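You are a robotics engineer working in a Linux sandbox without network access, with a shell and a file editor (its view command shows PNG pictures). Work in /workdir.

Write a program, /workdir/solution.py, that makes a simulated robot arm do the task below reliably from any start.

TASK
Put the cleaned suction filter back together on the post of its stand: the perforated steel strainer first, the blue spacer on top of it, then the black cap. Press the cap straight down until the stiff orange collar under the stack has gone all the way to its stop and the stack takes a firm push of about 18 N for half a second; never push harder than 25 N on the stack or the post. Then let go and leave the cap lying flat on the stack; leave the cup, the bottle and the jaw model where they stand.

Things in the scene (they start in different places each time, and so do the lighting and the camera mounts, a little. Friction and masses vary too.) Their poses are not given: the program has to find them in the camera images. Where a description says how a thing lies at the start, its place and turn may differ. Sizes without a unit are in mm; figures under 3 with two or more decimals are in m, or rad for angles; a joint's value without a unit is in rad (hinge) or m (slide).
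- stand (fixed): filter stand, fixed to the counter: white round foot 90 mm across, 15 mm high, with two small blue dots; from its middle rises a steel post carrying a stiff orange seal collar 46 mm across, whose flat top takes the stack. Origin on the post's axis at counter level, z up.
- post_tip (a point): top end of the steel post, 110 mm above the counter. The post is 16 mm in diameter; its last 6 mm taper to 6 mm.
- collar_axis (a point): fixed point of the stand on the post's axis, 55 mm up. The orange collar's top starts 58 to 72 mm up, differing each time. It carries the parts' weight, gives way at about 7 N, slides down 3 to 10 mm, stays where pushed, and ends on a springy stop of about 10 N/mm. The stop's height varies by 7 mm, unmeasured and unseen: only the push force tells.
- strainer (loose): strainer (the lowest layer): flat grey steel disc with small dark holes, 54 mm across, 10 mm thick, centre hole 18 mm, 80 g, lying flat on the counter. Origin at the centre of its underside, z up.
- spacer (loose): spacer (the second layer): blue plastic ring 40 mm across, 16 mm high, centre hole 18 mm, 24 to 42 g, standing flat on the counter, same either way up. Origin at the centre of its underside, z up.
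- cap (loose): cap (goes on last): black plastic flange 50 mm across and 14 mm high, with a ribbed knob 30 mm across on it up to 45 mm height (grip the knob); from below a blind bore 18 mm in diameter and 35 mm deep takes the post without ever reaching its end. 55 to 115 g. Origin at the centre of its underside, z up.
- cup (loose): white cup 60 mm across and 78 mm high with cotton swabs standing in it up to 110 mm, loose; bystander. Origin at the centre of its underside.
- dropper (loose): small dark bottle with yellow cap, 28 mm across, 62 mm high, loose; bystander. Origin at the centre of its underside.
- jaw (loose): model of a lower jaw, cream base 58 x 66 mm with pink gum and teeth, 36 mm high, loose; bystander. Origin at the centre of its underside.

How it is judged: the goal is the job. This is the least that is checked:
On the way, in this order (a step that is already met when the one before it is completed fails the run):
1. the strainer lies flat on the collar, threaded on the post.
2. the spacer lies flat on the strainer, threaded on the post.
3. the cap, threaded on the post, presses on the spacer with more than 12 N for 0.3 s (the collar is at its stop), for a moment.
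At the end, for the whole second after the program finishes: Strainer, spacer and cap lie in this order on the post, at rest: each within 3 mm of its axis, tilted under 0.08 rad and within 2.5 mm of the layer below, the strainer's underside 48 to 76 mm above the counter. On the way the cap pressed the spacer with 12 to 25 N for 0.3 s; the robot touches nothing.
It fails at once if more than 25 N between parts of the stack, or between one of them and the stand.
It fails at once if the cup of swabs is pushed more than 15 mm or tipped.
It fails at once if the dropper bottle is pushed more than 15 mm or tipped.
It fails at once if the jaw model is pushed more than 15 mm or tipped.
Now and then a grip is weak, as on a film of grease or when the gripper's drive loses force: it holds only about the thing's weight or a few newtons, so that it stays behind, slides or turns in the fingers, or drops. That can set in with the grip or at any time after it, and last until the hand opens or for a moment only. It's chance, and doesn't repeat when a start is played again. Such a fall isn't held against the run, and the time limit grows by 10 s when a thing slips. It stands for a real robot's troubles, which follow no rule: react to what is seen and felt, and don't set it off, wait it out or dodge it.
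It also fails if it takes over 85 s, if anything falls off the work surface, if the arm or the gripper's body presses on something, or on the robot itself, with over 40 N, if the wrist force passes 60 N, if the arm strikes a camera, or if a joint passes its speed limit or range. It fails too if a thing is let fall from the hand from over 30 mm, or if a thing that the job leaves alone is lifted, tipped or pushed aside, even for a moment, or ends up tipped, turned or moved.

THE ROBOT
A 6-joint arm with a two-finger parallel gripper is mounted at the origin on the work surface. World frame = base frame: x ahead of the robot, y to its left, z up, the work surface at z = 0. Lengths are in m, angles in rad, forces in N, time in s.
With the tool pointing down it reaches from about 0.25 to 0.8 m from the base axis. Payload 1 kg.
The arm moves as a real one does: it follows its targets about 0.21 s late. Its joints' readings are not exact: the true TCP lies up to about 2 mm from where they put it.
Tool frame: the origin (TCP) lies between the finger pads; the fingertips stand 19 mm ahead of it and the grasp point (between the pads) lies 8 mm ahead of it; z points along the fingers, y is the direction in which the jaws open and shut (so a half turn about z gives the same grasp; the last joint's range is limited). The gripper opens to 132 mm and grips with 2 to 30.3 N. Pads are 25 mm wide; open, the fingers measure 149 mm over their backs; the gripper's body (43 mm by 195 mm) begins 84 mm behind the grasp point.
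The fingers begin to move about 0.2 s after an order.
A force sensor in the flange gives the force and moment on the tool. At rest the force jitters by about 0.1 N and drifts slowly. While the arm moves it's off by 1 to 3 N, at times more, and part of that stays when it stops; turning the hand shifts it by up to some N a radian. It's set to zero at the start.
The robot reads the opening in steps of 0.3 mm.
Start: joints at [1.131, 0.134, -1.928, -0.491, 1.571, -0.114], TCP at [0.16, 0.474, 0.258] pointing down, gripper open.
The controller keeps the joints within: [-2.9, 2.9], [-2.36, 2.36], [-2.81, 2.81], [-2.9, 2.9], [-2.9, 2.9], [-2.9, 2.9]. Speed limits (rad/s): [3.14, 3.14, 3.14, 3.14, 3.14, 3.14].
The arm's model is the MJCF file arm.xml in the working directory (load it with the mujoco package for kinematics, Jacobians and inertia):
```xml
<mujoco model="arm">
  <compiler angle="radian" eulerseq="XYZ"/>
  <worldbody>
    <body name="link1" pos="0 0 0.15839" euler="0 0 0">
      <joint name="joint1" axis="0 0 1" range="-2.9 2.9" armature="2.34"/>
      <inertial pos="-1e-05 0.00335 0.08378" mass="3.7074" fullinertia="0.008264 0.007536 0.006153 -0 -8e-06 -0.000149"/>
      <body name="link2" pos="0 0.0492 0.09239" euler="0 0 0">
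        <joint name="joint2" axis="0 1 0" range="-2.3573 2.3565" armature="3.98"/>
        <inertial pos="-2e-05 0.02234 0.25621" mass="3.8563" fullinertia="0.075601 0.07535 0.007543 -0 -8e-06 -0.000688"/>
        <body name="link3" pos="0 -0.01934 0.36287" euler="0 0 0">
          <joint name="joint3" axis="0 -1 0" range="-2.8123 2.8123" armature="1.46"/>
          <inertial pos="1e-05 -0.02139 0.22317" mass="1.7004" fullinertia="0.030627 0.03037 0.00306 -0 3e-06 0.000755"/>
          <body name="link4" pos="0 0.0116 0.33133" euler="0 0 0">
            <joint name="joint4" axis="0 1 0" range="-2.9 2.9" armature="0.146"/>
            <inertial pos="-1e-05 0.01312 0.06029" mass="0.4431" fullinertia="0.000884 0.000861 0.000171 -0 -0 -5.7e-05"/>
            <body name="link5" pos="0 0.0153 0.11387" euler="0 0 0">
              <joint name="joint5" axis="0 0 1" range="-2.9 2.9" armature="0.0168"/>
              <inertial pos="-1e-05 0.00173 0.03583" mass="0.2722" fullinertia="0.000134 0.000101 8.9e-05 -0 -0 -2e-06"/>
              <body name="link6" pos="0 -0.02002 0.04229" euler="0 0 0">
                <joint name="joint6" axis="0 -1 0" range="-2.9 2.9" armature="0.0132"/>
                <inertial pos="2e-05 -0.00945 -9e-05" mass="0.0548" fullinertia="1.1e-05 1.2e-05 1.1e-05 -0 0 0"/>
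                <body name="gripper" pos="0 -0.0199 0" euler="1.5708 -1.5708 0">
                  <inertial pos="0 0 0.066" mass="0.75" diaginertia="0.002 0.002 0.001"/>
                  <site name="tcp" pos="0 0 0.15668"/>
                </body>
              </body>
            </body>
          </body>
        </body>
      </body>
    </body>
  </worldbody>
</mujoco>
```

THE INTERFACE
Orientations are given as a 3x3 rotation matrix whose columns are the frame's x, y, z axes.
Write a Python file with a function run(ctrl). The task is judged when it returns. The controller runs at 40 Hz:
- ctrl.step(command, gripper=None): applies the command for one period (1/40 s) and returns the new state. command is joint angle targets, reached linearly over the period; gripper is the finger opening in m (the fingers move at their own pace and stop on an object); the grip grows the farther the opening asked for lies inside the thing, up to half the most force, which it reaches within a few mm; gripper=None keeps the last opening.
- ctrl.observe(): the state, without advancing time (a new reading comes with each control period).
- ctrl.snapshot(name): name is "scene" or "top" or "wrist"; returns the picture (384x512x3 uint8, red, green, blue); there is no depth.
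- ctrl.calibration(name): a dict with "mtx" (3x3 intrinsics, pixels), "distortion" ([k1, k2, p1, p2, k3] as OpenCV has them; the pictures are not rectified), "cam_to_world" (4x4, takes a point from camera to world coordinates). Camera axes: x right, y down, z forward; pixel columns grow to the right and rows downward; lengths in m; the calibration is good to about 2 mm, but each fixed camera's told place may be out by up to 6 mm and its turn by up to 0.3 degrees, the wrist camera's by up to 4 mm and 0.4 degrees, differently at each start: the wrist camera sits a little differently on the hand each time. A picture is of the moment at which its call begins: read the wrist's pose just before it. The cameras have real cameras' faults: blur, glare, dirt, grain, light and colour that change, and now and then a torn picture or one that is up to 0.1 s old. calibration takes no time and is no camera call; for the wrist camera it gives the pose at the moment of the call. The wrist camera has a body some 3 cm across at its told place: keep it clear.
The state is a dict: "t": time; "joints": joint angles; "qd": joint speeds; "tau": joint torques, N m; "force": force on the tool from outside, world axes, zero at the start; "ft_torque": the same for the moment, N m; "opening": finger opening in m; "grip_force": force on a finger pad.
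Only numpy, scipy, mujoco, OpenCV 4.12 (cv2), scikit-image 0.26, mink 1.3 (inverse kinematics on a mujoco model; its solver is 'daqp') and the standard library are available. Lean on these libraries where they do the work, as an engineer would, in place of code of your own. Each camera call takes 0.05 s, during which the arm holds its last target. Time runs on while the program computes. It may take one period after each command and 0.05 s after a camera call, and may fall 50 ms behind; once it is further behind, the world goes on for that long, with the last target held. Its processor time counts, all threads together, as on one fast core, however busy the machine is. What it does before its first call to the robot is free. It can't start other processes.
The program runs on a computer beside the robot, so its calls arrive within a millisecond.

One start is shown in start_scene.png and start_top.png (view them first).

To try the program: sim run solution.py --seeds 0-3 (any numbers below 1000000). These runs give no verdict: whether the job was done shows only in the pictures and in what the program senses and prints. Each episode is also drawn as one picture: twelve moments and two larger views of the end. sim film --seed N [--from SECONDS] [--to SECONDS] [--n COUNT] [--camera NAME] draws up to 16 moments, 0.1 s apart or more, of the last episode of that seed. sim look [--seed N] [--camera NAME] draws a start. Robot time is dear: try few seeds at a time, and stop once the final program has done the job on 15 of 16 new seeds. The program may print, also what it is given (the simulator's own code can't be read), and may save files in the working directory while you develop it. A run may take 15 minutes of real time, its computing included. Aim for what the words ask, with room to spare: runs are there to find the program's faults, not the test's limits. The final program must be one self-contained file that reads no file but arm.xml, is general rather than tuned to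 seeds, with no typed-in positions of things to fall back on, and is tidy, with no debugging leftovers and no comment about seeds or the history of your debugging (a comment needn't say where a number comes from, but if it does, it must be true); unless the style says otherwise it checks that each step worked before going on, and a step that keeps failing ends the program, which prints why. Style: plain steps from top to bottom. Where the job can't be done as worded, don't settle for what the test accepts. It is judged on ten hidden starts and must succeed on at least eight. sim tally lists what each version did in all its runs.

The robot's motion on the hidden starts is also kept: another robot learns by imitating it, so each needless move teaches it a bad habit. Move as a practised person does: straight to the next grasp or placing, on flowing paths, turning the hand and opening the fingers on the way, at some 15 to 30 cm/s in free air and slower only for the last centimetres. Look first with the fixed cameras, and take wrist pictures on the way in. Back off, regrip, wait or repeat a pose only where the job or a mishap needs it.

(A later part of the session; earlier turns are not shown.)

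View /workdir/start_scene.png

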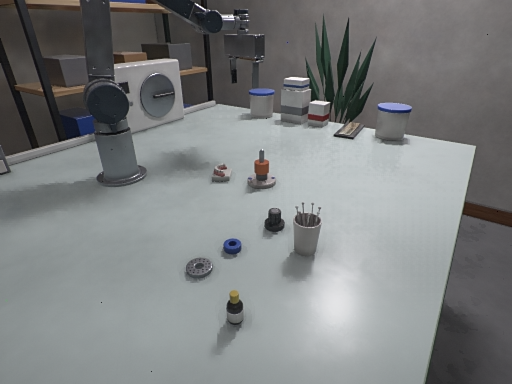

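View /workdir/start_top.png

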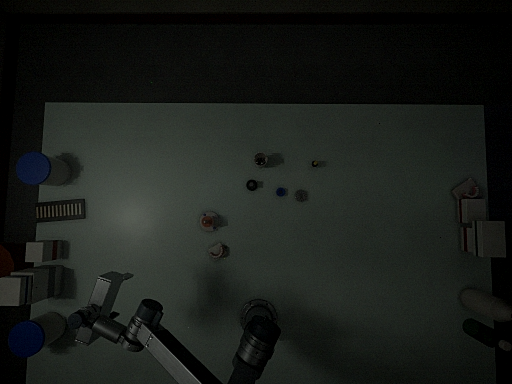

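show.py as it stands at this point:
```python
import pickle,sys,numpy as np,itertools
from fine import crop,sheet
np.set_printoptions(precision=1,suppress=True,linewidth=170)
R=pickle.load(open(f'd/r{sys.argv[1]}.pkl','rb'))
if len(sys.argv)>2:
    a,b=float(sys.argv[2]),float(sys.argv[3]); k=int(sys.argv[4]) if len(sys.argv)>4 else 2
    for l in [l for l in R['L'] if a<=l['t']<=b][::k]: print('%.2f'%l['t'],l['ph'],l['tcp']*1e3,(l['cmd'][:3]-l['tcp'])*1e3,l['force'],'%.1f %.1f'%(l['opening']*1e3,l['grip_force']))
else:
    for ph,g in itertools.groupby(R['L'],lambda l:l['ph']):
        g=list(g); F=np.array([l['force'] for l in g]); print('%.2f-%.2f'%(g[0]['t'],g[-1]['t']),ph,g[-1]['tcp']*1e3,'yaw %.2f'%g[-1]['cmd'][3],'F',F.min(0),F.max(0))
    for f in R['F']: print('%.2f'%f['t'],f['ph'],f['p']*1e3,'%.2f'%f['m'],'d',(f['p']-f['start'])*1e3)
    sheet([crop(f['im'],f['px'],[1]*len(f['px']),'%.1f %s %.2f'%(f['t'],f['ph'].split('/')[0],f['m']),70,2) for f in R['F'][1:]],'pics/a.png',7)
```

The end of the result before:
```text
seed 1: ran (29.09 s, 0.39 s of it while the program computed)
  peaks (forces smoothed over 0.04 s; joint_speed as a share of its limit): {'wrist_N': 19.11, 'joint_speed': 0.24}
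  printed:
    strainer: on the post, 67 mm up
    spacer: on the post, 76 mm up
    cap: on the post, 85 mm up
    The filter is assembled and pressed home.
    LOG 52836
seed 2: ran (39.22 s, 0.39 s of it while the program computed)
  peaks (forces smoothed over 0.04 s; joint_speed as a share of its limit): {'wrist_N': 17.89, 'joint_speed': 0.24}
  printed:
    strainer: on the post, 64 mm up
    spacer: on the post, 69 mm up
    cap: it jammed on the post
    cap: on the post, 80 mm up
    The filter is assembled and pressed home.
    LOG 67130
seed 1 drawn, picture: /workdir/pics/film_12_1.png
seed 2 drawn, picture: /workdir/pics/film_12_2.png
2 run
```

```bash
cd /workdir; python show.py 52836; python show.py 67130
```

View /workdir/pics/a.png

```text
0.57-4.09 reach_for [511.2  -8.4  27.2] yaw 1.24 F [-1.8 -0.8 -1.4] [2.1 2.6 2.7]
4.12-4.54 grasp [511.   -8.9  22.7] yaw 1.24 F [-0.8 -0.2 -0.2] [0.6 0.7 1.9]
4.62-5.74 carry_to_post [562.5  94.6 146. ] yaw 1.24 F [-1.3 -1.6 -2.8] [2.8 1.  4. ]
5.82-6.39 carry_to_post/home_in_on_post [617.1 207.9 147.3] yaw 1.24 F [-1.7 -1.1 -1.7] [0.9 1.9 0.5]
6.52-8.77 thread [622.3 212.8  89.3] yaw 1.24 F [-0.8 -0.7 -1.4] [1.2 1.2 3.9]
8.79-9.07 release [622.  212.8  88.7] yaw 1.24 F [-1.2 -0.1 -0.4] [0.3 0.6 5.1]
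9.14-12.24 reach_for [ 554.3 -312.7   26.7] yaw 1.24 F [-1.7 -1.3 -1.9] [2.3 2.6 1.9]
12.27-12.69 grasp [ 554.8 -313.3   23.1] yaw 1.24 F [-0.5 -0.2 -0.2] [0.5 1.1 2.7]
12.77-15.37 carry_to_post [621.6 197.5 150.4] yaw 1.24 F [-1.6 -1.9 -2.1] [1.8 2.1 3.4]
15.44-17.49 thread [622.6 212.6  99.5] yaw 1.24 F [-0.5 -0.5 -1.1] [0.8 1.  4.1]
17.52-17.79 release [622.1 212.5  98.7] yaw 1.24 F [-0.9 -0.1  0.1] [0.5 0.9 5.3]
17.87-20.19 reach_for [656.1 -14.9  39.6] yaw 0.94 F [-2.3 -2.  -1.4] [1.4 1.7 1.7]
20.22-20.64 grasp [656.4 -14.9  36.3] yaw 0.94 F [-1.3 -0.6 -0.3] [-0.4  0.2  1.4]
20.72-22.32 carry_to_post [624.1 197.6 162.9] yaw 1.24 F [-1.8 -2.4 -3.2] [1.9 1.1 2.9]
22.39-24.17 thread [622.7 212.7 128.6] yaw 1.24 F [-1.2 -0.5 -1.2] [1.2 0.9 4. ]
24.19-26.67 press [623.4 212.9 120.9] yaw 1.24 F [-7.2 -1.5  4.3] [ 2.   0.9 18. ]
26.69-26.97 release [621.3 212.3 118.8] yaw 1.24 F [-7.3 -1.6  2.1] [ 0.2  0.3 18. ]
27.04-27.79  [622.  212.5 162.6] yaw 1.24 F [-1.  -0.4 -1.3] [1.4 1.  2.1]
0.49 calibrate_wrist_camera [ 0.8  3.  -1.6] 0.98 d [ 0.8  3.  -1.6]
3.04 reach_for/see_part [508.3  -7.8   1.2] 0.31 d [-3.1 -6.9  1.2]
3.14 reach_for/see_part [508.2  -7.4   2. ] 0.32 d [-3.2 -6.5  2. ]
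3.24 reach_for/see_part [508.7  -7.9   1.2] 0.37 d [-2.7 -7.   1.2]
3.34 reach_for/see_part [509.7  -7.8   1.6] 0.43 d [-1.7 -6.9  1.6]
3.59 reach_for/see_part [510.5  -8.9  -1.1] 0.79 d [ 0.7 -1.1 -1.1]
4.54 grasp/see_part [511.9  -8.9  -0.1] 0.68 d [ 0.9 -0.  -0.1]
5.74 carry_to_post/check_grip [-0.2 20.7] 0.66 d [-0.2 20.7]
6.09 carry_to_post/home_in_on_post/see_stand [623.  212.9  63.5] 0.65 d [ 1.9 -4.8 -1.5]
6.39 carry_to_post/home_in_on_post/see_stand [622.6 212.7  65.6] 0.73 d [-0.3 -0.3  0.6]
6.44 carry_to_post/check_grip [-0.3 24.9] 0.63 d [-0.3 24.9]
9.07 is_on_stack/see_part [623.  212.9  67. ] 0.56 d [0.4 0.3 0.4]
11.34 reach_for/see_part [ 554.1 -313.5   -2.3] 0.72 d [-2.1 -9.8 -2.3]
11.59 reach_for/see_part [ 554.5 -313.1   -1.5] 0.75 d [ 0.4  0.4 -1.5]
12.69 grasp/see_part [ 555.4 -313.1   -0.1] 0.68 d [ 0.7  0.2 -0.1]
14.82 carry_to_post/check_grip [-0.1 12. ] 0.67 d [-0.1 12. ]
15.37 carry_to_post/check_grip [-0.2 20.1] 0.62 d [-0.2 20.1]
17.79 is_on_stack/see_part [623.5 212.7  76.9] 0.62 d [0.9 0.  0.5]
19.29 reach_for/see_part [656.2 -15.2  -1. ] 0.77 d [-2.5 -6.4 -1. ]
19.54 reach_for/see_part [656.4 -15.   -0.7] 0.72 d [ 0.2  0.2 -0.7]
20.64 grasp/see_part [657.1 -14.9   0.2] 0.77 d [ 0.7 -0.   0.2]
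21.77 carry_to_post/check_grip [-0.1  3.9] 0.71 d [-0.1  3.9]
22.32 carry_to_post/check_grip [ 0.1 10.4] 0.65 d [ 0.1 10.4]
26.97 is_on_stack/see_part [622.6 213.   87. ] 0.67 d [-0.   0.3  2.1]
0.57-4.19 reach_for [633.    3.5  27.2] yaw -0.11 F [-3.1 -2.6 -3. ] [1.  1.7 1.5]
4.22-4.64 grasp [632.9   3.5  22.6] yaw -0.11 F [-1.5 -2.2 -0.2] [-0.6 -0.2  2.8]
4.72-5.59 carry_to_post [627.1  12.  122.1] yaw -0.11 F [-2.9 -1.8 -3.1] [-0.4  0.5  4. ]
5.67-6.24 carry_to_post/home_in_on_post [596.5 109.4 147. ] yaw -0.11 F [-2.6 -3.6 -1.4] [-0.4  0.6  0.6]
6.37-8.52 thread [588.9 114.2  86.4] yaw -0.11 F [-2.5 -1.9 -1.5] [-0.2 -0.1  4.1]
8.54-8.82 release [588.7 114.1  85.9] yaw -0.11 F [-3.  -1.8 -0.7] [-0.7 -1.1  5.3]
8.89-11.07 reach_for [503.7 -46.4  29.3] yaw -0.11 F [-2.4 -2.4 -1.9] [0.3 0.5 1.8]
11.09-11.52 grasp [503.  -48.4  23.2] yaw -0.11 F [-2.4 -1.1 -0.4] [-1.3 -0.4  3.1]
11.59-13.02 carry_to_post [580.5  97.4 149.2] yaw -0.11 F [-2.7 -3.  -2.8] [-0.5  1.1  4.4]
13.09-15.57 thread [588.  114.   92.5] yaw -0.11 F [-2.4 -1.5 -1. ] [-0.4  0.   4.5]
15.59-15.87 release [587.9 114.   92.1] yaw -0.11 F [-2.1 -0.9  0.3] [-1.6  0.2  5.4]
15.94-18.64 reach_for [ 551.9 -255.4   40.2] yaw -0.11 F [-3.6 -2.5 -2. ] [0.4 1.7 2.2]
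18.67-19.09 grasp [ 551.9 -255.7   36.6] yaw -0.11 F [-2.1 -1.6 -0.1] [-0.8 -0.1  1.8]
19.17-21.22 carry_to_post [585.9  96.  162.1] yaw -0.11 F [-3.5 -3.2 -2.8] [-0.2  1.3  3.2]
21.29-23.89 thread [588.7 113.9 125.2] yaw -0.11 F [-3.  -1.9 -1.2] [0.  0.1 5.6]
23.92-28.14 recover/put_back [ 551.3 -255.4   40.7] yaw -0.11 F [-2.9 -2.6 -3.5] [9.3 2.8 5.4]
28.17-28.44 recover/release [ 551.3 -255.4   36.2] yaw -0.11 F [-1.6 -1.4 -0.7] [ 0.3 -0.5  6.8]
28.52-29.89 reach_for [ 552.7 -256.7   36. ] yaw -0.11 F [-2.  -1.4 -0.5] [-0.6 -0.6  0.6]
29.92-30.34 grasp [ 552.7 -256.7   36. ] yaw -0.11 F [-2.2 -2.  -0.2] [-1.5 -0.8  0.4]
30.42-32.49 carry_to_post [588.2  99.4 163.4] yaw -0.11 F [-3.1 -4.  -2.7] [0.6 1.2 3.1]
32.57-34.19 thread [589.4 113.8 123.9] yaw -0.11 F [-2.6 -1.8 -1.5] [-1.  -0.   2.9]
34.22-36.79 press [590.8 114.  116.1] yaw -0.11 F [-7.3 -2.   3.3] [-0.  -0.1 17.3]
36.82-37.09 release [588.5 113.7 114. ] yaw -0.11 F [-7.4 -2.3  0.9] [-0.3 -0.8 17.9]
37.17-37.92  [588.7 113.8 157.8] yaw -0.11 F [-2.4 -2.2 -1.3] [-0.5  0.2  2.4]
0.49 calibrate_wrist_camera [ 2.2 -0.2 -2.8] 0.98 d [ 2.2 -0.2 -2.8]
3.29 reach_for/see_part [632.7   3.   -0.1] 0.66 d [-5.6 -4.5 -0.1]
3.54 reach_for/see_part [632.7   3.4  -0.3] 0.70 d [-0.   0.4 -0.3]
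4.64 grasp/see_part [633.2   2.8   0.2] 0.50 d [ 0.3 -0.7  0.2]
5.59 carry_to_post/check_grip [-0.2  1.8] 0.64 d [-0.2  1.8]
5.94 carry_to_post/home_in_on_post/see_stand [589.4 113.6  63.3] 0.60 d [-6.1 -1.9 -1.7]
6.24 carry_to_post/home_in_on_post/see_stand [588.6 113.3  61.2] 0.59 d [-0.8 -0.3 -3.8]
6.29 carry_to_post/check_grip [-0.1 -8.5] 0.59 d [-0.1 -8.5]
8.82 is_on_stack/see_part [589.7 113.5  65. ] 0.58 d [1.1 0.2 1.2]
10.17 reach_for/see_part [502.3 -48.8  -2. ] 0.71 d [-6.9 -3.8 -2. ]
10.42 reach_for/see_part [502.8 -48.5  -1.9] 0.70 d [ 0.4  0.3 -1.9]
11.52 grasp/see_part [504.1 -49.1  -0.1] 0.67 d [ 1.1 -0.7 -0.1]
12.47 carry_to_post/check_grip [-0.1 -9.1] 0.76 d [-0.1 -9.1]
13.02 carry_to_post/check_grip [-0.1 -2.8] 0.69 d [-0.1 -2.8]
15.87 is_on_stack/see_part [589.7 113.7  74.5] 0.61 d [1.1 0.3 5.2]
17.74 reach_for/see_part [ 551.2 -255.9   -1. ] 0.68 d [-8.9 -3.4 -1. ]
17.99 reach_for/see_part [ 551.6 -255.5   -0.6] 0.71 d [ 0.4  0.3 -0.6]
19.09 grasp/see_part [ 552.1 -256.2    0.3] 0.70 d [ 0.2 -0.5  0.3]
20.67 carry_to_post/check_grip [-0.1  3.1] 0.71 d [-0.1  3.1]
21.22 carry_to_post/check_grip [0.1 6.3] 0.68 d [0.1 6.3]
28.44 recover/find_again/see_part [ 552.9 -256.4    0.9] 0.69 d [ 1.3 -0.9  0.9]
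28.99 reach_for/see_part [ 552.9 -256.5    0.8] 0.72 d [-0.1 -0.   0.8]
29.24 reach_for/see_part [ 552.8 -256.5    0.7] 0.73 d [-0.   0.   0.7]
30.34 grasp/see_part [ 552.5 -257.2    0.2] 0.70 d [-0.2 -0.4  0.2]
31.94 carry_to_post/check_grip [-0.3  0.3] 0.71 d [-0.3  0.3]
32.49 carry_to_post/check_grip [-0.1  3.7] 0.64 d [-0.1  3.7]
37.09 is_on_stack/see_part [589.8 113.9  82.8] 0.70 d [1.2 0.5 2.7]
```

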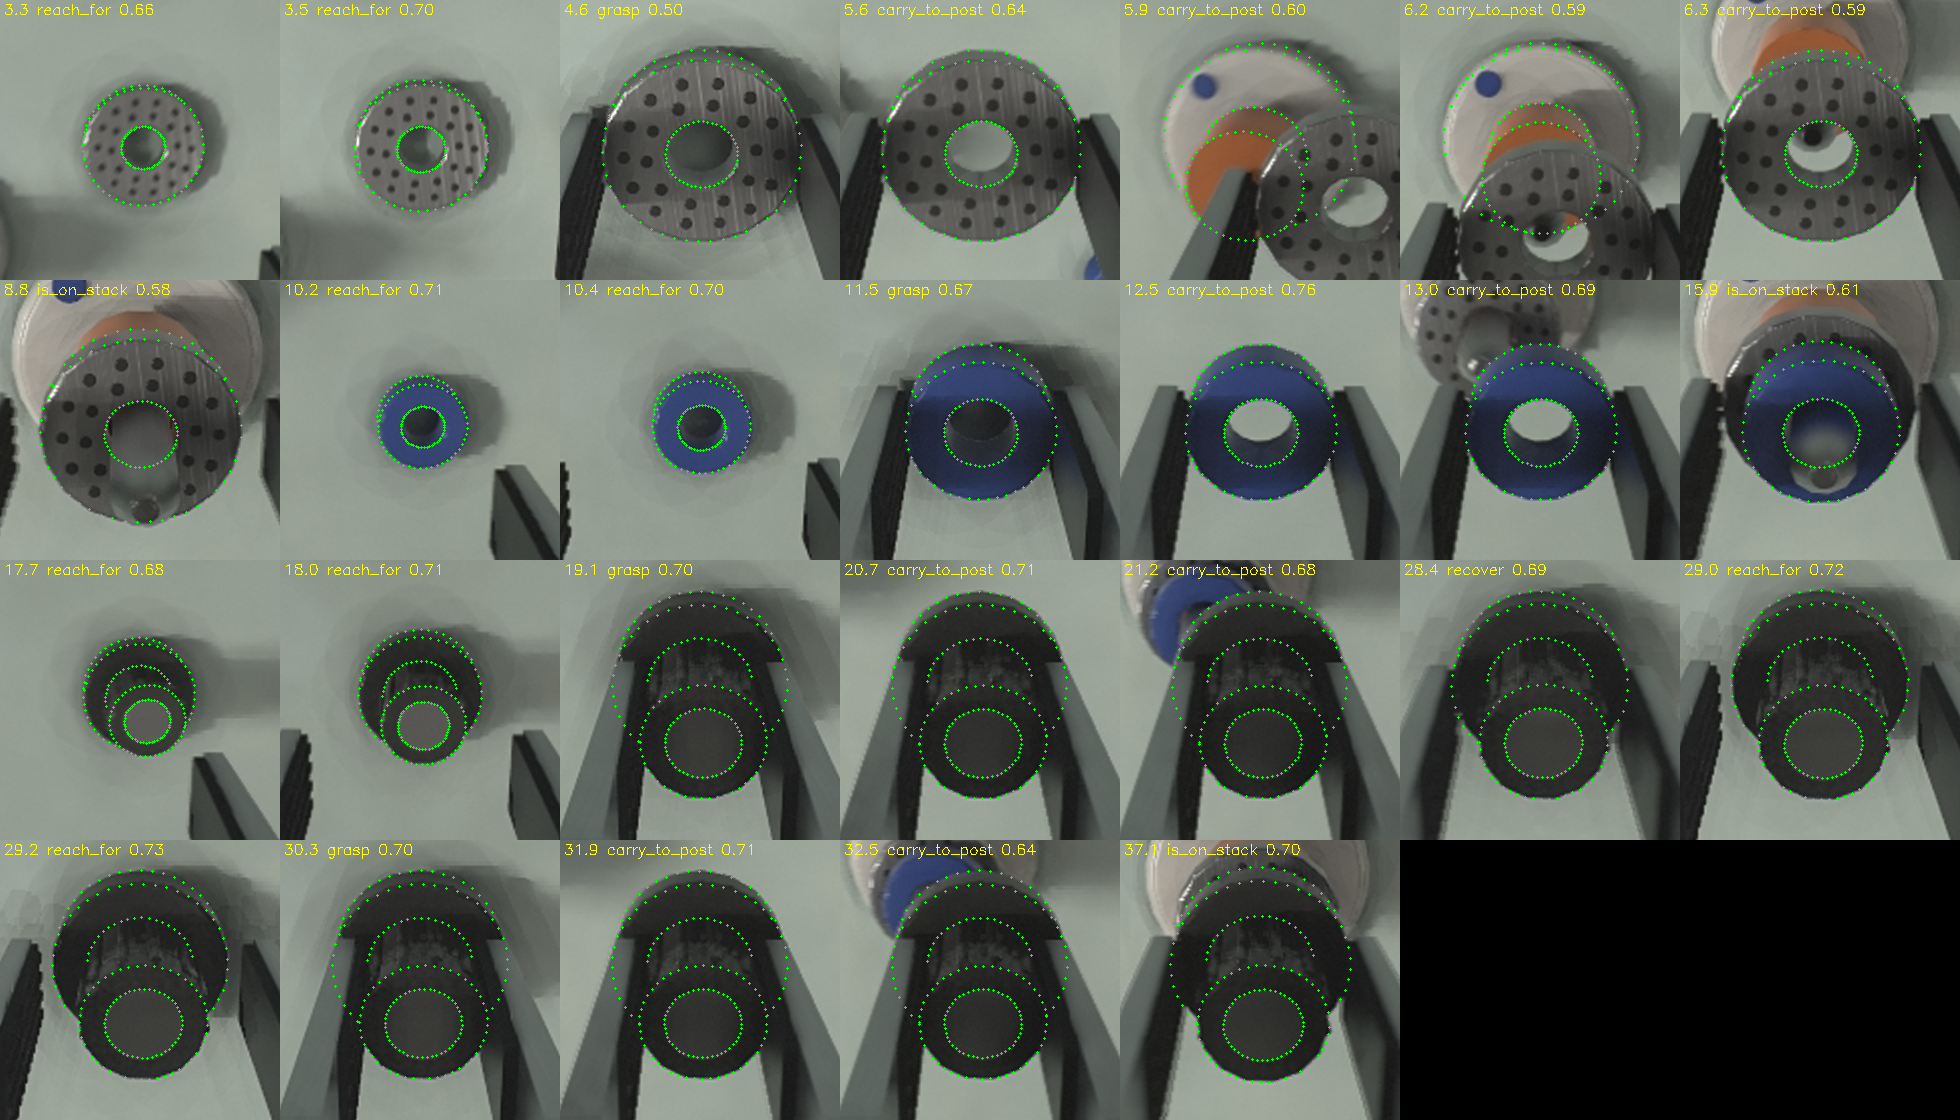

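```bash
cd /workdir; python show.py 67130 13 16 2; echo; python show.py 67130 23.5 28.4 5; echo; python show.py 52836 22.3 27.2 3;  python show.py 52836 >/dev/null
```

View /workdir/pics/a.png

```text
13.02 carry_to_post [580.5  97.4 149.2] [ 7.  16.5 -1. ] [-1.3 -0.5 -0.3] 39.1 6.4
13.12 thread [584.5 105.9 148.9] [ 3.   8.1 -1.3] [-1.3 -0.7 -0.3] 39.1 6.4
13.17 thread [585.6 108.5 148.7] [ 1.9  5.5 -2.4] [-1.2 -0.9  0.2] 39.1 6.4
13.22 thread [586.3 110.2 148.5] [ 1.3  3.9 -4.2] [-1.6 -1.2 -0.6] 39.1 6.4
13.27 thread [586.6 111.2 147.9] [ 0.9  2.8 -6.1] [-1.5 -0.3 -0.1] 39.1 6.4
13.32 thread [586.6 111.9 146.7] [ 1.   2.1 -6.8] [-1.  -0.6  0.1] 39.1 6.4
13.37 thread [586.5 112.4 145.1] [ 1.   1.6 -6.7] [-1.6 -1.  -0.4] 39.1 6.4
13.42 thread [587.1 112.8 143.6] [ 0.5  1.2 -6.5] [-1.9 -1.4 -0.2] 39.1 6.4
13.47 thread [587.5 113.1 142.1] [-0.   0.9 -6.1] [-1.7 -0.8 -0.1] 39.1 6.4
13.52 thread [588.  113.3 140.7] [-0.4  0.7 -5.8] [-1.7 -0.9 -0.1] 39.1 6.4
13.57 thread [588.4 113.5 139.5] [-0.9  0.5 -5.7] [-2.  -0.5 -0.4] 39.1 6.4
13.62 thread [588.8 113.7 138.5] [-1.3  0.3 -5.8] [-1.1 -1.1  0.1] 39.1 6.4
13.67 thread [589.1 113.9 137.6] [-1.5  0.1 -6. ] [-0.9 -1.   0. ] 39.1 6.4
13.72 thread [589.  113.9 136.3] [-1.4  0.1 -5.8] [-1.4 -1.3 -0.1] 39.1 6.4
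13.77 thread [588.6 114.  134.9] [-1.1  0.  -5.5] [-1.1 -0.8 -0.7] 39.1 6.4
13.82 thread [588.3 114.  133.4] [-0.7  0.  -5.1] [-1.2 -1.3  0.1] 39.1 6.4
13.87 thread [588.  114.  132.1] [-0.5  0.  -4.9] [-1.3 -1.  -0.5] 39.1 6.4
13.92 thread [587.9 114.  130.8] [-0.4  0.  -4.7] [-1.  -0.7 -0.1] 39.1 6.4
13.97 thread [587.8 114.  129.7] [-0.3 -0.  -4.6] [-1.6 -0.5  0.2] 39.1 6.4
14.02 thread [587.8 114.  128.5] [-0.3 -0.  -5.1] [-1.9 -1.5 -0.4] 39.1 6.4
14.07 thread [587.7 114.  127.3] [-0.2 -0.  -6.4] [-1.  -0.9  0. ] 39.1 6.4
14.12 thread [587.7 114.  126.1] [-0.2 -0.  -8.3] [-1.1 -0.6 -0.2] 39.1 6.4
14.17 thread [587.8 114.  124.6] [ -0.3  -0.  -10.4] [-0.4 -1.1  0.6] 39.1 6.4
14.22 thread [587.9 114.  122.7] [ -0.3  -0.  -11.9] [-1.7 -0.6 -0.3] 39.1 6.4
14.27 thread [587.9 114.  120.1] [ -0.3  -0.  -12.3] [-1.9 -0.3 -0.1] 39.1 6.4
14.32 thread [587.8 114.  117. ] [ -0.2  -0.  -11.5] [-0.8  0.   0.1] 39.1 6.4
14.37 thread [587.6 114.  113.7] [ -0.1  -0.  -10. ] [-0.9 -1.2 -0.2] 39.1 6.4
14.42 thread [587.4 114.  110.5] [ 0.1  0.  -8.2] [-0.5 -0.8 -0.6] 39.1 6.4
14.47 thread [587.4 114.  107.9] [ 0.1  0.  -6.5] [-1.2 -0.8 -0.2] 39.1 6.4
14.52 thread [587.4 114.  105.8] [ 0.1  0.  -5.2] [-1.1 -0.8 -0.6] 39.1 6.4
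14.57 thread [587.4 114.  104. ] [ 0.1  0.  -4.1] [-1.3 -0.3  0.3] 39.1 6.4
14.62 thread [587.4 114.  102.7] [ 0.1  0.  -3.2] [-1.3 -0.3  0.2] 39.1 6.4
14.67 thread [587.4 114.  101.7] [ 0.1  0.  -2.7] [-0.7 -0.2  0.4] 39.1 6.4
14.72 thread [587.5 114.  100.9] [ 0.1  0.  -2.4] [-0.8 -0.8 -0.5] 39.1 6.4
14.77 thread [587.5 114.  100.2] [ 0.1 -0.  -2.3] [-1.5 -0.6 -0.2] 39.1 6.4
14.82 thread [587.5 114.   99.7] [ 0.  -0.  -2.2] [-1.9 -1.  -0.3] 39.1 6.4
14.87 thread [587.5 114.   99.1] [-0.  -0.  -2.2] [-1.3 -1.  -0.1] 39.1 6.4
14.92 thread [587.5 114.   98.6] [-0.  -0.  -2.1] [-1.9 -0.9 -0.1] 39.1 6.4
14.97 thread [587.6 114.   98.1] [-0.  -0.  -2.1] [-1.7 -0.8  0.2] 39.1 6.4
15.02 thread [587.6 114.   97.6] [-0.  -0.  -2.1] [-1.9 -0.9 -0. ] 39.1 6.4
15.07 thread [587.5 114.   97. ] [-0.  -0.  -2.1] [-1.9 -0.4  0.4] 39.1 6.4
15.12 thread [587.6 114.   96.6] [-0.1 -0.  -2.1] [-2.3 -0.6  1. ] 39.1 6.4
15.17 thread [587.7 114.   96.2] [-0.2 -0.  -2.2] [-2.2 -0.7  0.8] 39.1 6.4
15.22 thread [587.8 114.   95.8] [-0.2 -0.  -2.3] [-1.6 -0.9  0.8] 39.1 6.4
15.27 thread [587.8 114.   95.3] [-0.2 -0.  -2.3] [-1.7 -1.2  0.7] 39.1 6.4
15.32 thread [587.7 114.   94.7] [-0.2 -0.  -2.2] [-1.7 -0.7  1.2] 39.1 6.4
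15.37 thread [587.7 114.   94.2] [-0.2 -0.  -2.2] [-1.3 -0.5  1.1] 39.1 6.4
15.42 thread [587.6 114.   93.6] [-0.1 -0.  -2.1] [-1.  -0.9  1.1] 39.1 6.4
15.47 thread [587.6 114.   93.1] [-0.1 -0.  -2.1] [-1.5 -0.8  1.6] 39.1 6.4
15.52 thread [587.7 114.   92.6] [-0.1 -0.  -2.1] [-2.  -0.8  3.2] 39.1 7.0
15.57 thread [588.  114.   92.5] [-0.4 -0.  -0.4] [-2.  -0.2  4.5] 39.1 6.9
15.62 release [588.1 114.1  92.4] [-0.6 -0.1 -0.3] [-2.  -0.6  5.2] 39.1 6.8
15.67 release [588.1 114.1  92.4] [-0.6 -0.1 -0.3] [-1.6 -0.4  5.3] 39.1 6.5
15.72 release [588.1 114.1  92.4] [-0.6 -0.1 -0.3] [-1.8 -0.9  5.2] 39.1 6.4
15.77 release [588.1 114.1  92.4] [-0.6 -0.1 -0.3] [-1.9 -0.4  5.3] 39.1 6.4
15.82 release [588.1 114.1  92.4] [-0.6 -0.1 -0.3] [-1.6  0.2  4.8] 44.1 2.1
15.87 release [587.9 114.   92.1] [-0.4 -0.   0. ] [-1.8  0.2  0.3] 53.3 0.0
15.97 reach_for [587.3 114.   91.6] [0.2 0.  0.7] [-1.3 -1.   0.3] 59.1 0.0

23.52 thread [589.  113.9 126. ] [-0.5 -0.1 -0.9] [-1.  -0.6  5.1] 29.3 15.1
23.64 thread [588.9 113.9 125.9] [-0.4 -0.1 -1. ] [-0.6 -0.5  4.8] 29.3 15.1
23.77 thread [588.8 113.9 125.8] [-0.4 -0.1 -0.9] [-0.5 -0.2  5.5] 29.3 15.1
23.89 thread [588.7 113.9 125.2] [-0.3 -0.  -0.5] [ 0.  -0.6  5.5] 29.3 15.1
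24.02 recover/put_back [588.7 113.9 125.1] [0.  0.  2.5] [-0.  -0.4  5.2] 29.3 15.1
24.14 recover/put_back [588.  113.8 124.6] [ 0.7  0.1 15.4] [4.2 0.2 5.4] 29.3 15.2
24.27 recover/put_back [585.5 113.8 127.2] [ 3.3  0.1 32.1] [ 4.8  1.8 -3.5] 29.3 15.2
24.39 recover/put_back [583.7 113.8 139.8] [ 5.   0.  33.4] [-0.   0.1 -1.7] 29.3 15.2
24.52 recover/put_back [583.8 113.8 155.6] [ 4.9 -0.3 21.1] [-2.1 -1.5 -0.9] 29.3 15.2
24.64 recover/put_back [586.3 114.  168.2] [ 1.9 -5.9  8.5] [-1.1 -1.5 -0.6] 29.3 15.2
24.77 recover/put_back [586.8 113.2 173.2] [ -0.3 -20.8   3.5] [-1.8  0.2 -1.8] 29.3 15.2
24.89 recover/put_back [587.9 102.7 176.6] [ -4.1 -37.7   0. ] [-0.3  0.6 -1. ] 29.3 15.2
25.02 recover/put_back [585.4  80.2 176.4] [ -5.2 -50.6   0.2] [-1.2  1.5 -1.4] 29.3 15.2
25.14 recover/put_back [582.5  49.3 176.3] [ -6.  -57.    0.3] [-0.7  1.4 -2. ] 29.3 15.2
25.27 recover/put_back [579.1  13.9 176.5] [ -6.4 -58.9   0.2] [-1. -1. -2.] 29.3 15.2
25.39 recover/put_back [575.5 -23.  176.5] [ -6.5 -59.3   0.1] [-1.5 -0.2 -1.8] 29.3 15.2
25.52 recover/put_back [571.8 -60.2 176.5] [ -6.5 -59.4   0.1] [-2.  -0.6 -0.7] 29.3 15.2
25.64 recover/put_back [566.7 -97.1 176.5] [ -5.2 -59.8   0.1] [-1.3  0.2 -0.1] 29.3 15.2
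25.77 recover/put_back [ 562.9 -134.2  178.3] [ -5.1 -59.5  -1.7] [-0.6 -0.9 -0.5] 29.3 15.2
25.89 recover/put_back [ 559.3 -171.1  178.7] [ -4.7 -53.6  -2. ] [-0.6 -1.1 -1.9] 29.3 15.2
26.02 recover/put_back [ 555.7 -205.   178.6] [ -3.2 -40.1  -2. ] [-1.8 -1.3 -0.8] 29.3 15.2
26.14 recover/put_back [ 552.9 -231.2  178.5] [ -1.2 -22.9  -5.6] [-2.4 -0.7 -1.3] 29.3 15.2
26.27 recover/put_back [ 551.8 -246.8  176.2] [ -0.2  -8.8 -16.6] [-2.5 -1.4 -1. ] 29.3 15.2
26.39 recover/put_back [ 552.2 -253.1  167.5] [ -0.6  -2.4 -31.6] [-2.1 -0.9 -0.6] 29.3 15.2
26.52 recover/put_back [ 554.2 -255.7  151.3] [ -2.7   0.2 -43.5] [-1.2 -0.9 -0.1] 29.3 15.2
26.64 recover/put_back [ 553.9 -255.8  125.6] [ -2.3   0.2 -41.8] [-0.7 -1.2 -0.5] 29.3 15.2
26.77 recover/put_back [ 553.4 -255.6   99.6] [ -1.8   0.1 -29.6] [-1.2 -1.1 -0. ] 29.3 15.2
26.89 recover/put_back [ 552.9 -255.4   80.2] [ -1.3  -0.2 -14.1] [-1.  -1.  -1.5] 29.3 15.2
27.02 recover/put_back [ 552.4 -255.3   70.5] [-0.9 -0.2 -6.4] [-1.7 -0.9 -1.9] 29.3 15.2
27.14 recover/put_back [ 552.4 -255.7   67.3] [-0.9  0.1 -6.3] [-1.5 -0.7 -1.2] 29.3 15.2
27.27 recover/put_back [ 552.2 -255.8   64. ] [-0.7  0.2 -6.1] [-1.6 -0.7 -0.8] 29.3 15.2
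27.39 recover/put_back [ 551.9 -255.7   60.3] [-0.3  0.1 -5.5] [-1.8 -0.8 -1. ] 29.3 15.2
27.52 recover/put_back [ 551.7 -255.6   56.8] [-0.2  0.1 -5.2] [-1.2 -0.6 -0.8] 29.3 15.2
27.64 recover/put_back [ 551.6 -255.6   53.5] [-0.1  0.  -5. ] [-1.2 -0.9 -0.5] 29.3 15.2
27.77 recover/put_back [ 551.6 -255.6   50.3] [-0.1  0.  -5. ] [-1.5 -1.1 -0.9] 29.3 15.2
27.89 recover/put_back [ 551.5 -255.5   47.2] [ 0.  -0.  -4.9] [-1.5 -1.1 -0. ] 29.3 15.2
28.02 recover/put_back [ 551.5 -255.5   43.9] [ 0.1 -0.1 -4.8] [-1.  -0.7 -0.8] 29.3 15.2
28.14 recover/put_back [ 551.3 -255.4   40.7] [ 0.2 -0.1 -4.7] [-1.4 -1.  -0.4] 29.3 15.2
28.27 recover/release [ 552.  -255.8   38.7] [-0.4  0.2 -2.7] [-0.  -0.7  5.8] 29.3 15.1
28.39 recover/release [ 551.6 -255.6   37.1] [-0.1  0.1 -1.1] [-1.2 -0.9  0.7] 34.6 0.0

22.32 carry_to_post [624.1 197.6 162.9] [-2.1 14.8 -1.5] [ 0.6 -0.6 -0.8] 30.1 15.1
22.44 thread [622.6 207.4 161.8] [-0.6  5.1 -1.6] [ 0.7 -0.  -0.5] 30.1 15.1
22.52 thread [622.3 209.7 161.4] [-0.3  2.8 -4. ] [-0.  -0.3 -0.3] 30.1 15.1
22.59 thread [621.9 210.6 160.4] [ 0.   1.8 -6.4] [0.4 0.6 0.2] 30.1 15.1
22.67 thread [622.2 211.2 158.7] [-0.2  1.3 -7.2] [ 0.2 -0.4 -0.5] 30.1 15.1
22.74 thread [623.  211.7 156.8] [-1.   0.7 -7.2] [ 0.3 -0.5 -0.7] 30.1 15.1
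22.82 thread [623.6 212.2 155. ] [-1.6  0.3 -6.9] [ 0.4 -0.2 -0.2] 30.1 15.1
22.89 thread [623.4 212.3 152.6] [-1.5  0.1 -6.2] [ 0.8  0.8 -0.6] 30.1 15.1
22.97 thread [622.8 212.4 150.1] [-0.9  0.1 -5.4] [ 0.2  0.6 -0.4] 30.1 15.1
23.04 thread [622.5 212.4 147.9] [-0.5  0.1 -4.9] [-0.2  0.5 -0.8] 30.1 15.1
23.12 thread [622.3 212.5 146.1] [-0.4  0.  -4.7] [ 0.1  0.1 -0.9] 30.1 15.1
23.19 thread [622.3 212.5 144.4] [-0.3 -0.  -4.6] [ 0.6  0.4 -0.6] 30.1 15.1
23.27 thread [622.2 212.5 142.7] [-0.2 -0.  -4.6] [ 0.3  0.3 -0.6] 30.1 15.1
23.34 thread [622.1 212.5 140.9] [-0.1 -0.  -5.3] [-0.7  0.1 -0.5] 30.1 15.1
23.42 thread [622.1 212.5 139.2] [-0.1 -0.  -5.5] [ 0.3  0.4 -0.4] 30.1 15.1
23.49 thread [622.1 212.5 137.1] [-0.1 -0.  -4.8] [ 0.2 -0.4 -0.8] 30.1 15.1
23.57 thread [622.  212.5 135. ] [ 0.   0.  -3.5] [-0.4  0.5 -0.8] 30.1 15.1
23.64 thread [621.9 212.5 133.3] [ 0.1  0.  -2.6] [-0.2  0.1 -0.7] 30.1 15.1
23.72 thread [621.9 212.5 132.1] [ 0.1  0.  -2.2] [ 0.  -0.1 -0.8] 30.1 15.1
23.79 thread [622.  212.5 131.3] [-0.   0.  -2.1] [ 0.3 -0.  -0.4] 30.1 15.1
23.87 thread [622.  212.5 130.6] [-0.  -0.  -2.1] [ 0.1  0.2 -0.5] 30.1 15.1
23.94 thread [622.  212.5 129.8] [-0.  -0.  -2.1] [ 0.8  0.4 -0.8] 30.1 15.1
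24.02 thread [622.  212.5 129. ] [-0.  -0.  -2.1] [-0.   0.6 -0.4] 30.1 15.1
24.09 thread [622.4 212.6 128.8] [-0.4 -0.1 -2.6] [-0.6  0.1  2. ] 30.1 15.2
24.17 thread [622.7 212.7 128.6] [-0.7 -0.2 -0.4] [-1.2  0.3  4. ] 30.1 15.2
24.24 press [622.8 212.7 128.5] [-0.8 -0.2 -0.9] [-1.4 -0.2  4.8] 30.1 15.2
24.32 press [622.8 212.7 128.5] [-0.8 -0.2 -1.5] [-1.1 -0.2  4.5] 30.1 15.2
24.39 press [622.8 212.7 128.5] [-0.8 -0.2 -2.1] [-1.2  0.1  4.7] 30.1 15.2
24.47 press [622.7 212.7 128.4] [-0.7 -0.2 -2.6] [-0.6  0.   5. ] 30.1 15.2
24.54 press [622.6 212.6 127.8] [-0.6 -0.1 -2.6] [1.1 0.  4.5] 30.1 15.2
24.62 press [622.5 212.6 127.1] [-0.6 -0.1 -2.4] [1.1 0.3 4.5] 30.1 15.2
24.69 press [622.5 212.6 126.3] [-0.5 -0.1 -2.2] [1.3 0.7 4.6] 30.1 15.2
24.77 press [622.3 212.5 125.4] [-0.3 -0.1 -2. ] [1.6 0.3 4.7] 30.1 15.2
24.84 press [622.2 212.5 124.7] [-0.2 -0.  -1.8] [1.  0.2 5.1] 30.1 15.2
24.92 press [622.1 212.5 124. ] [-0.1 -0.  -1.7] [1.2 0.6 4.8] 30.1 15.2
24.99 press [622.1 212.5 123.3] [-0.1 -0.  -1.7] [1.6 0.5 4.4] 30.1 15.2
25.07 press [622.1 212.5 122.7] [-0.1 -0.  -1.7] [1.5 0.2 4.7] 30.1 15.2
25.14 press [622.1 212.5 122.2] [-0.1 -0.  -1.7] [1.2 0.4 6.7] 30.1 15.2
25.22 press [622.3 212.6 122. ] [-0.3 -0.1 -2.1] [-0.5  0.6  8.1] 30.1 15.2
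25.29 press [622.4 212.6 121.8] [-0.5 -0.1 -2.3] [-1.5  0.3  9.7] 30.1 15.2
25.37 press [622.7 212.7 121.7] [-0.7 -0.2 -2.6] [-1.9  0.  10.1] 30.1 15.2
25.44 press [622.9 212.7 121.6] [-0.9 -0.2 -2.8] [-2.1 -0.1 11.3] 30.1 15.2
25.52 press [623.1 212.8 121.5] [-1.1 -0.3 -3. ] [-2.3  0.  11.6] 30.1 15.2
25.59 press [623.2 212.8 121.4] [-1.3 -0.3 -3.2] [-2.6 -0.  12.6] 30.1 15.2
25.67 press [623.3 212.8 121.3] [-1.3 -0.3 -3.4] [-3.4 -0.6 13.8] 30.1 15.2
25.74 press [623.3 212.8 121.2] [-1.4 -0.4 -3.4] [-4.6 -0.9 14.8] 30.1 15.2
25.82 press [623.3 212.8 121.1] [-1.4 -0.4 -3.4] [-5.1 -0.8 15.7] 30.1 15.2
25.89 press [623.3 212.8 121. ] [-1.4 -0.4 -3.5] [-5.7 -0.8 16.3] 30.1 15.2
25.97 press [623.4 212.9 121. ] [-1.4 -0.4 -3.5] [-6.1 -0.8 17. ] 30.1 15.2
26.04 press [623.4 212.9 120.9] [-1.4 -0.4 -3.5] [-6.5 -1.4 17.4] 30.1 15.2
26.12 press [623.4 212.9 120.9] [-1.4 -0.4 -3.5] [-6.7 -1.4 17.5] 30.1 15.2
26.19 press [623.4 212.9 120.9] [-1.4 -0.4 -3.4] [-7.1 -1.4 17.5] 30.1 15.2
26.27 press [623.4 212.9 120.9] [-1.4 -0.4 -3.4] [-6.9 -1.4 17.8] 30.1 15.2
26.34 press [623.4 212.9 120.9] [-1.4 -0.4 -3.4] [-6.9 -1.2 18. ] 30.1 15.2
26.42 press [623.4 212.9 120.9] [-1.4 -0.4 -3.4] [-7.2 -1.5 17.7] 30.1 15.2
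26.49 press [623.4 212.9 120.9] [-1.4 -0.4 -3.4] [-7.  -1.5 17.6] 30.1 15.2
26.57 press [623.4 212.9 120.9] [-1.4 -0.4 -2.7] [-6.9 -1.2 17.6] 30.1 15.2
26.64 press [623.4 212.9 120.9] [-1.4 -0.4 -0.8] [-7.1 -1.4 17.7] 30.1 15.2
26.72 release [623.4 212.9 120.9] [-1.4 -0.4  0.4] [-7.  -1.2 17.5] 30.1 15.2
26.79 release [623.4 212.9 120.9] [-1.4 -0.4  0.5] [-5.9 -0.9 17.6] 30.1 15.2
26.87 release [623.3 212.8 120.9] [-1.3 -0.4  0.5] [-3.4 -0.8 17.5] 30.1 15.2
26.94 release [621.4 212.3 118.9] [0.6 0.1 2.5] [0.2 0.1 2.9] 39.9 1.4
27.07  [620.9 212.3 118.4] [1.1 0.2 3.2] [-1.   0.7  1.8] 49.4 0.8
27.14  [620.8 212.2 118.4] [1.2 0.2 5.6] [-1.   0.7  1.4] 49.9 0.8
```

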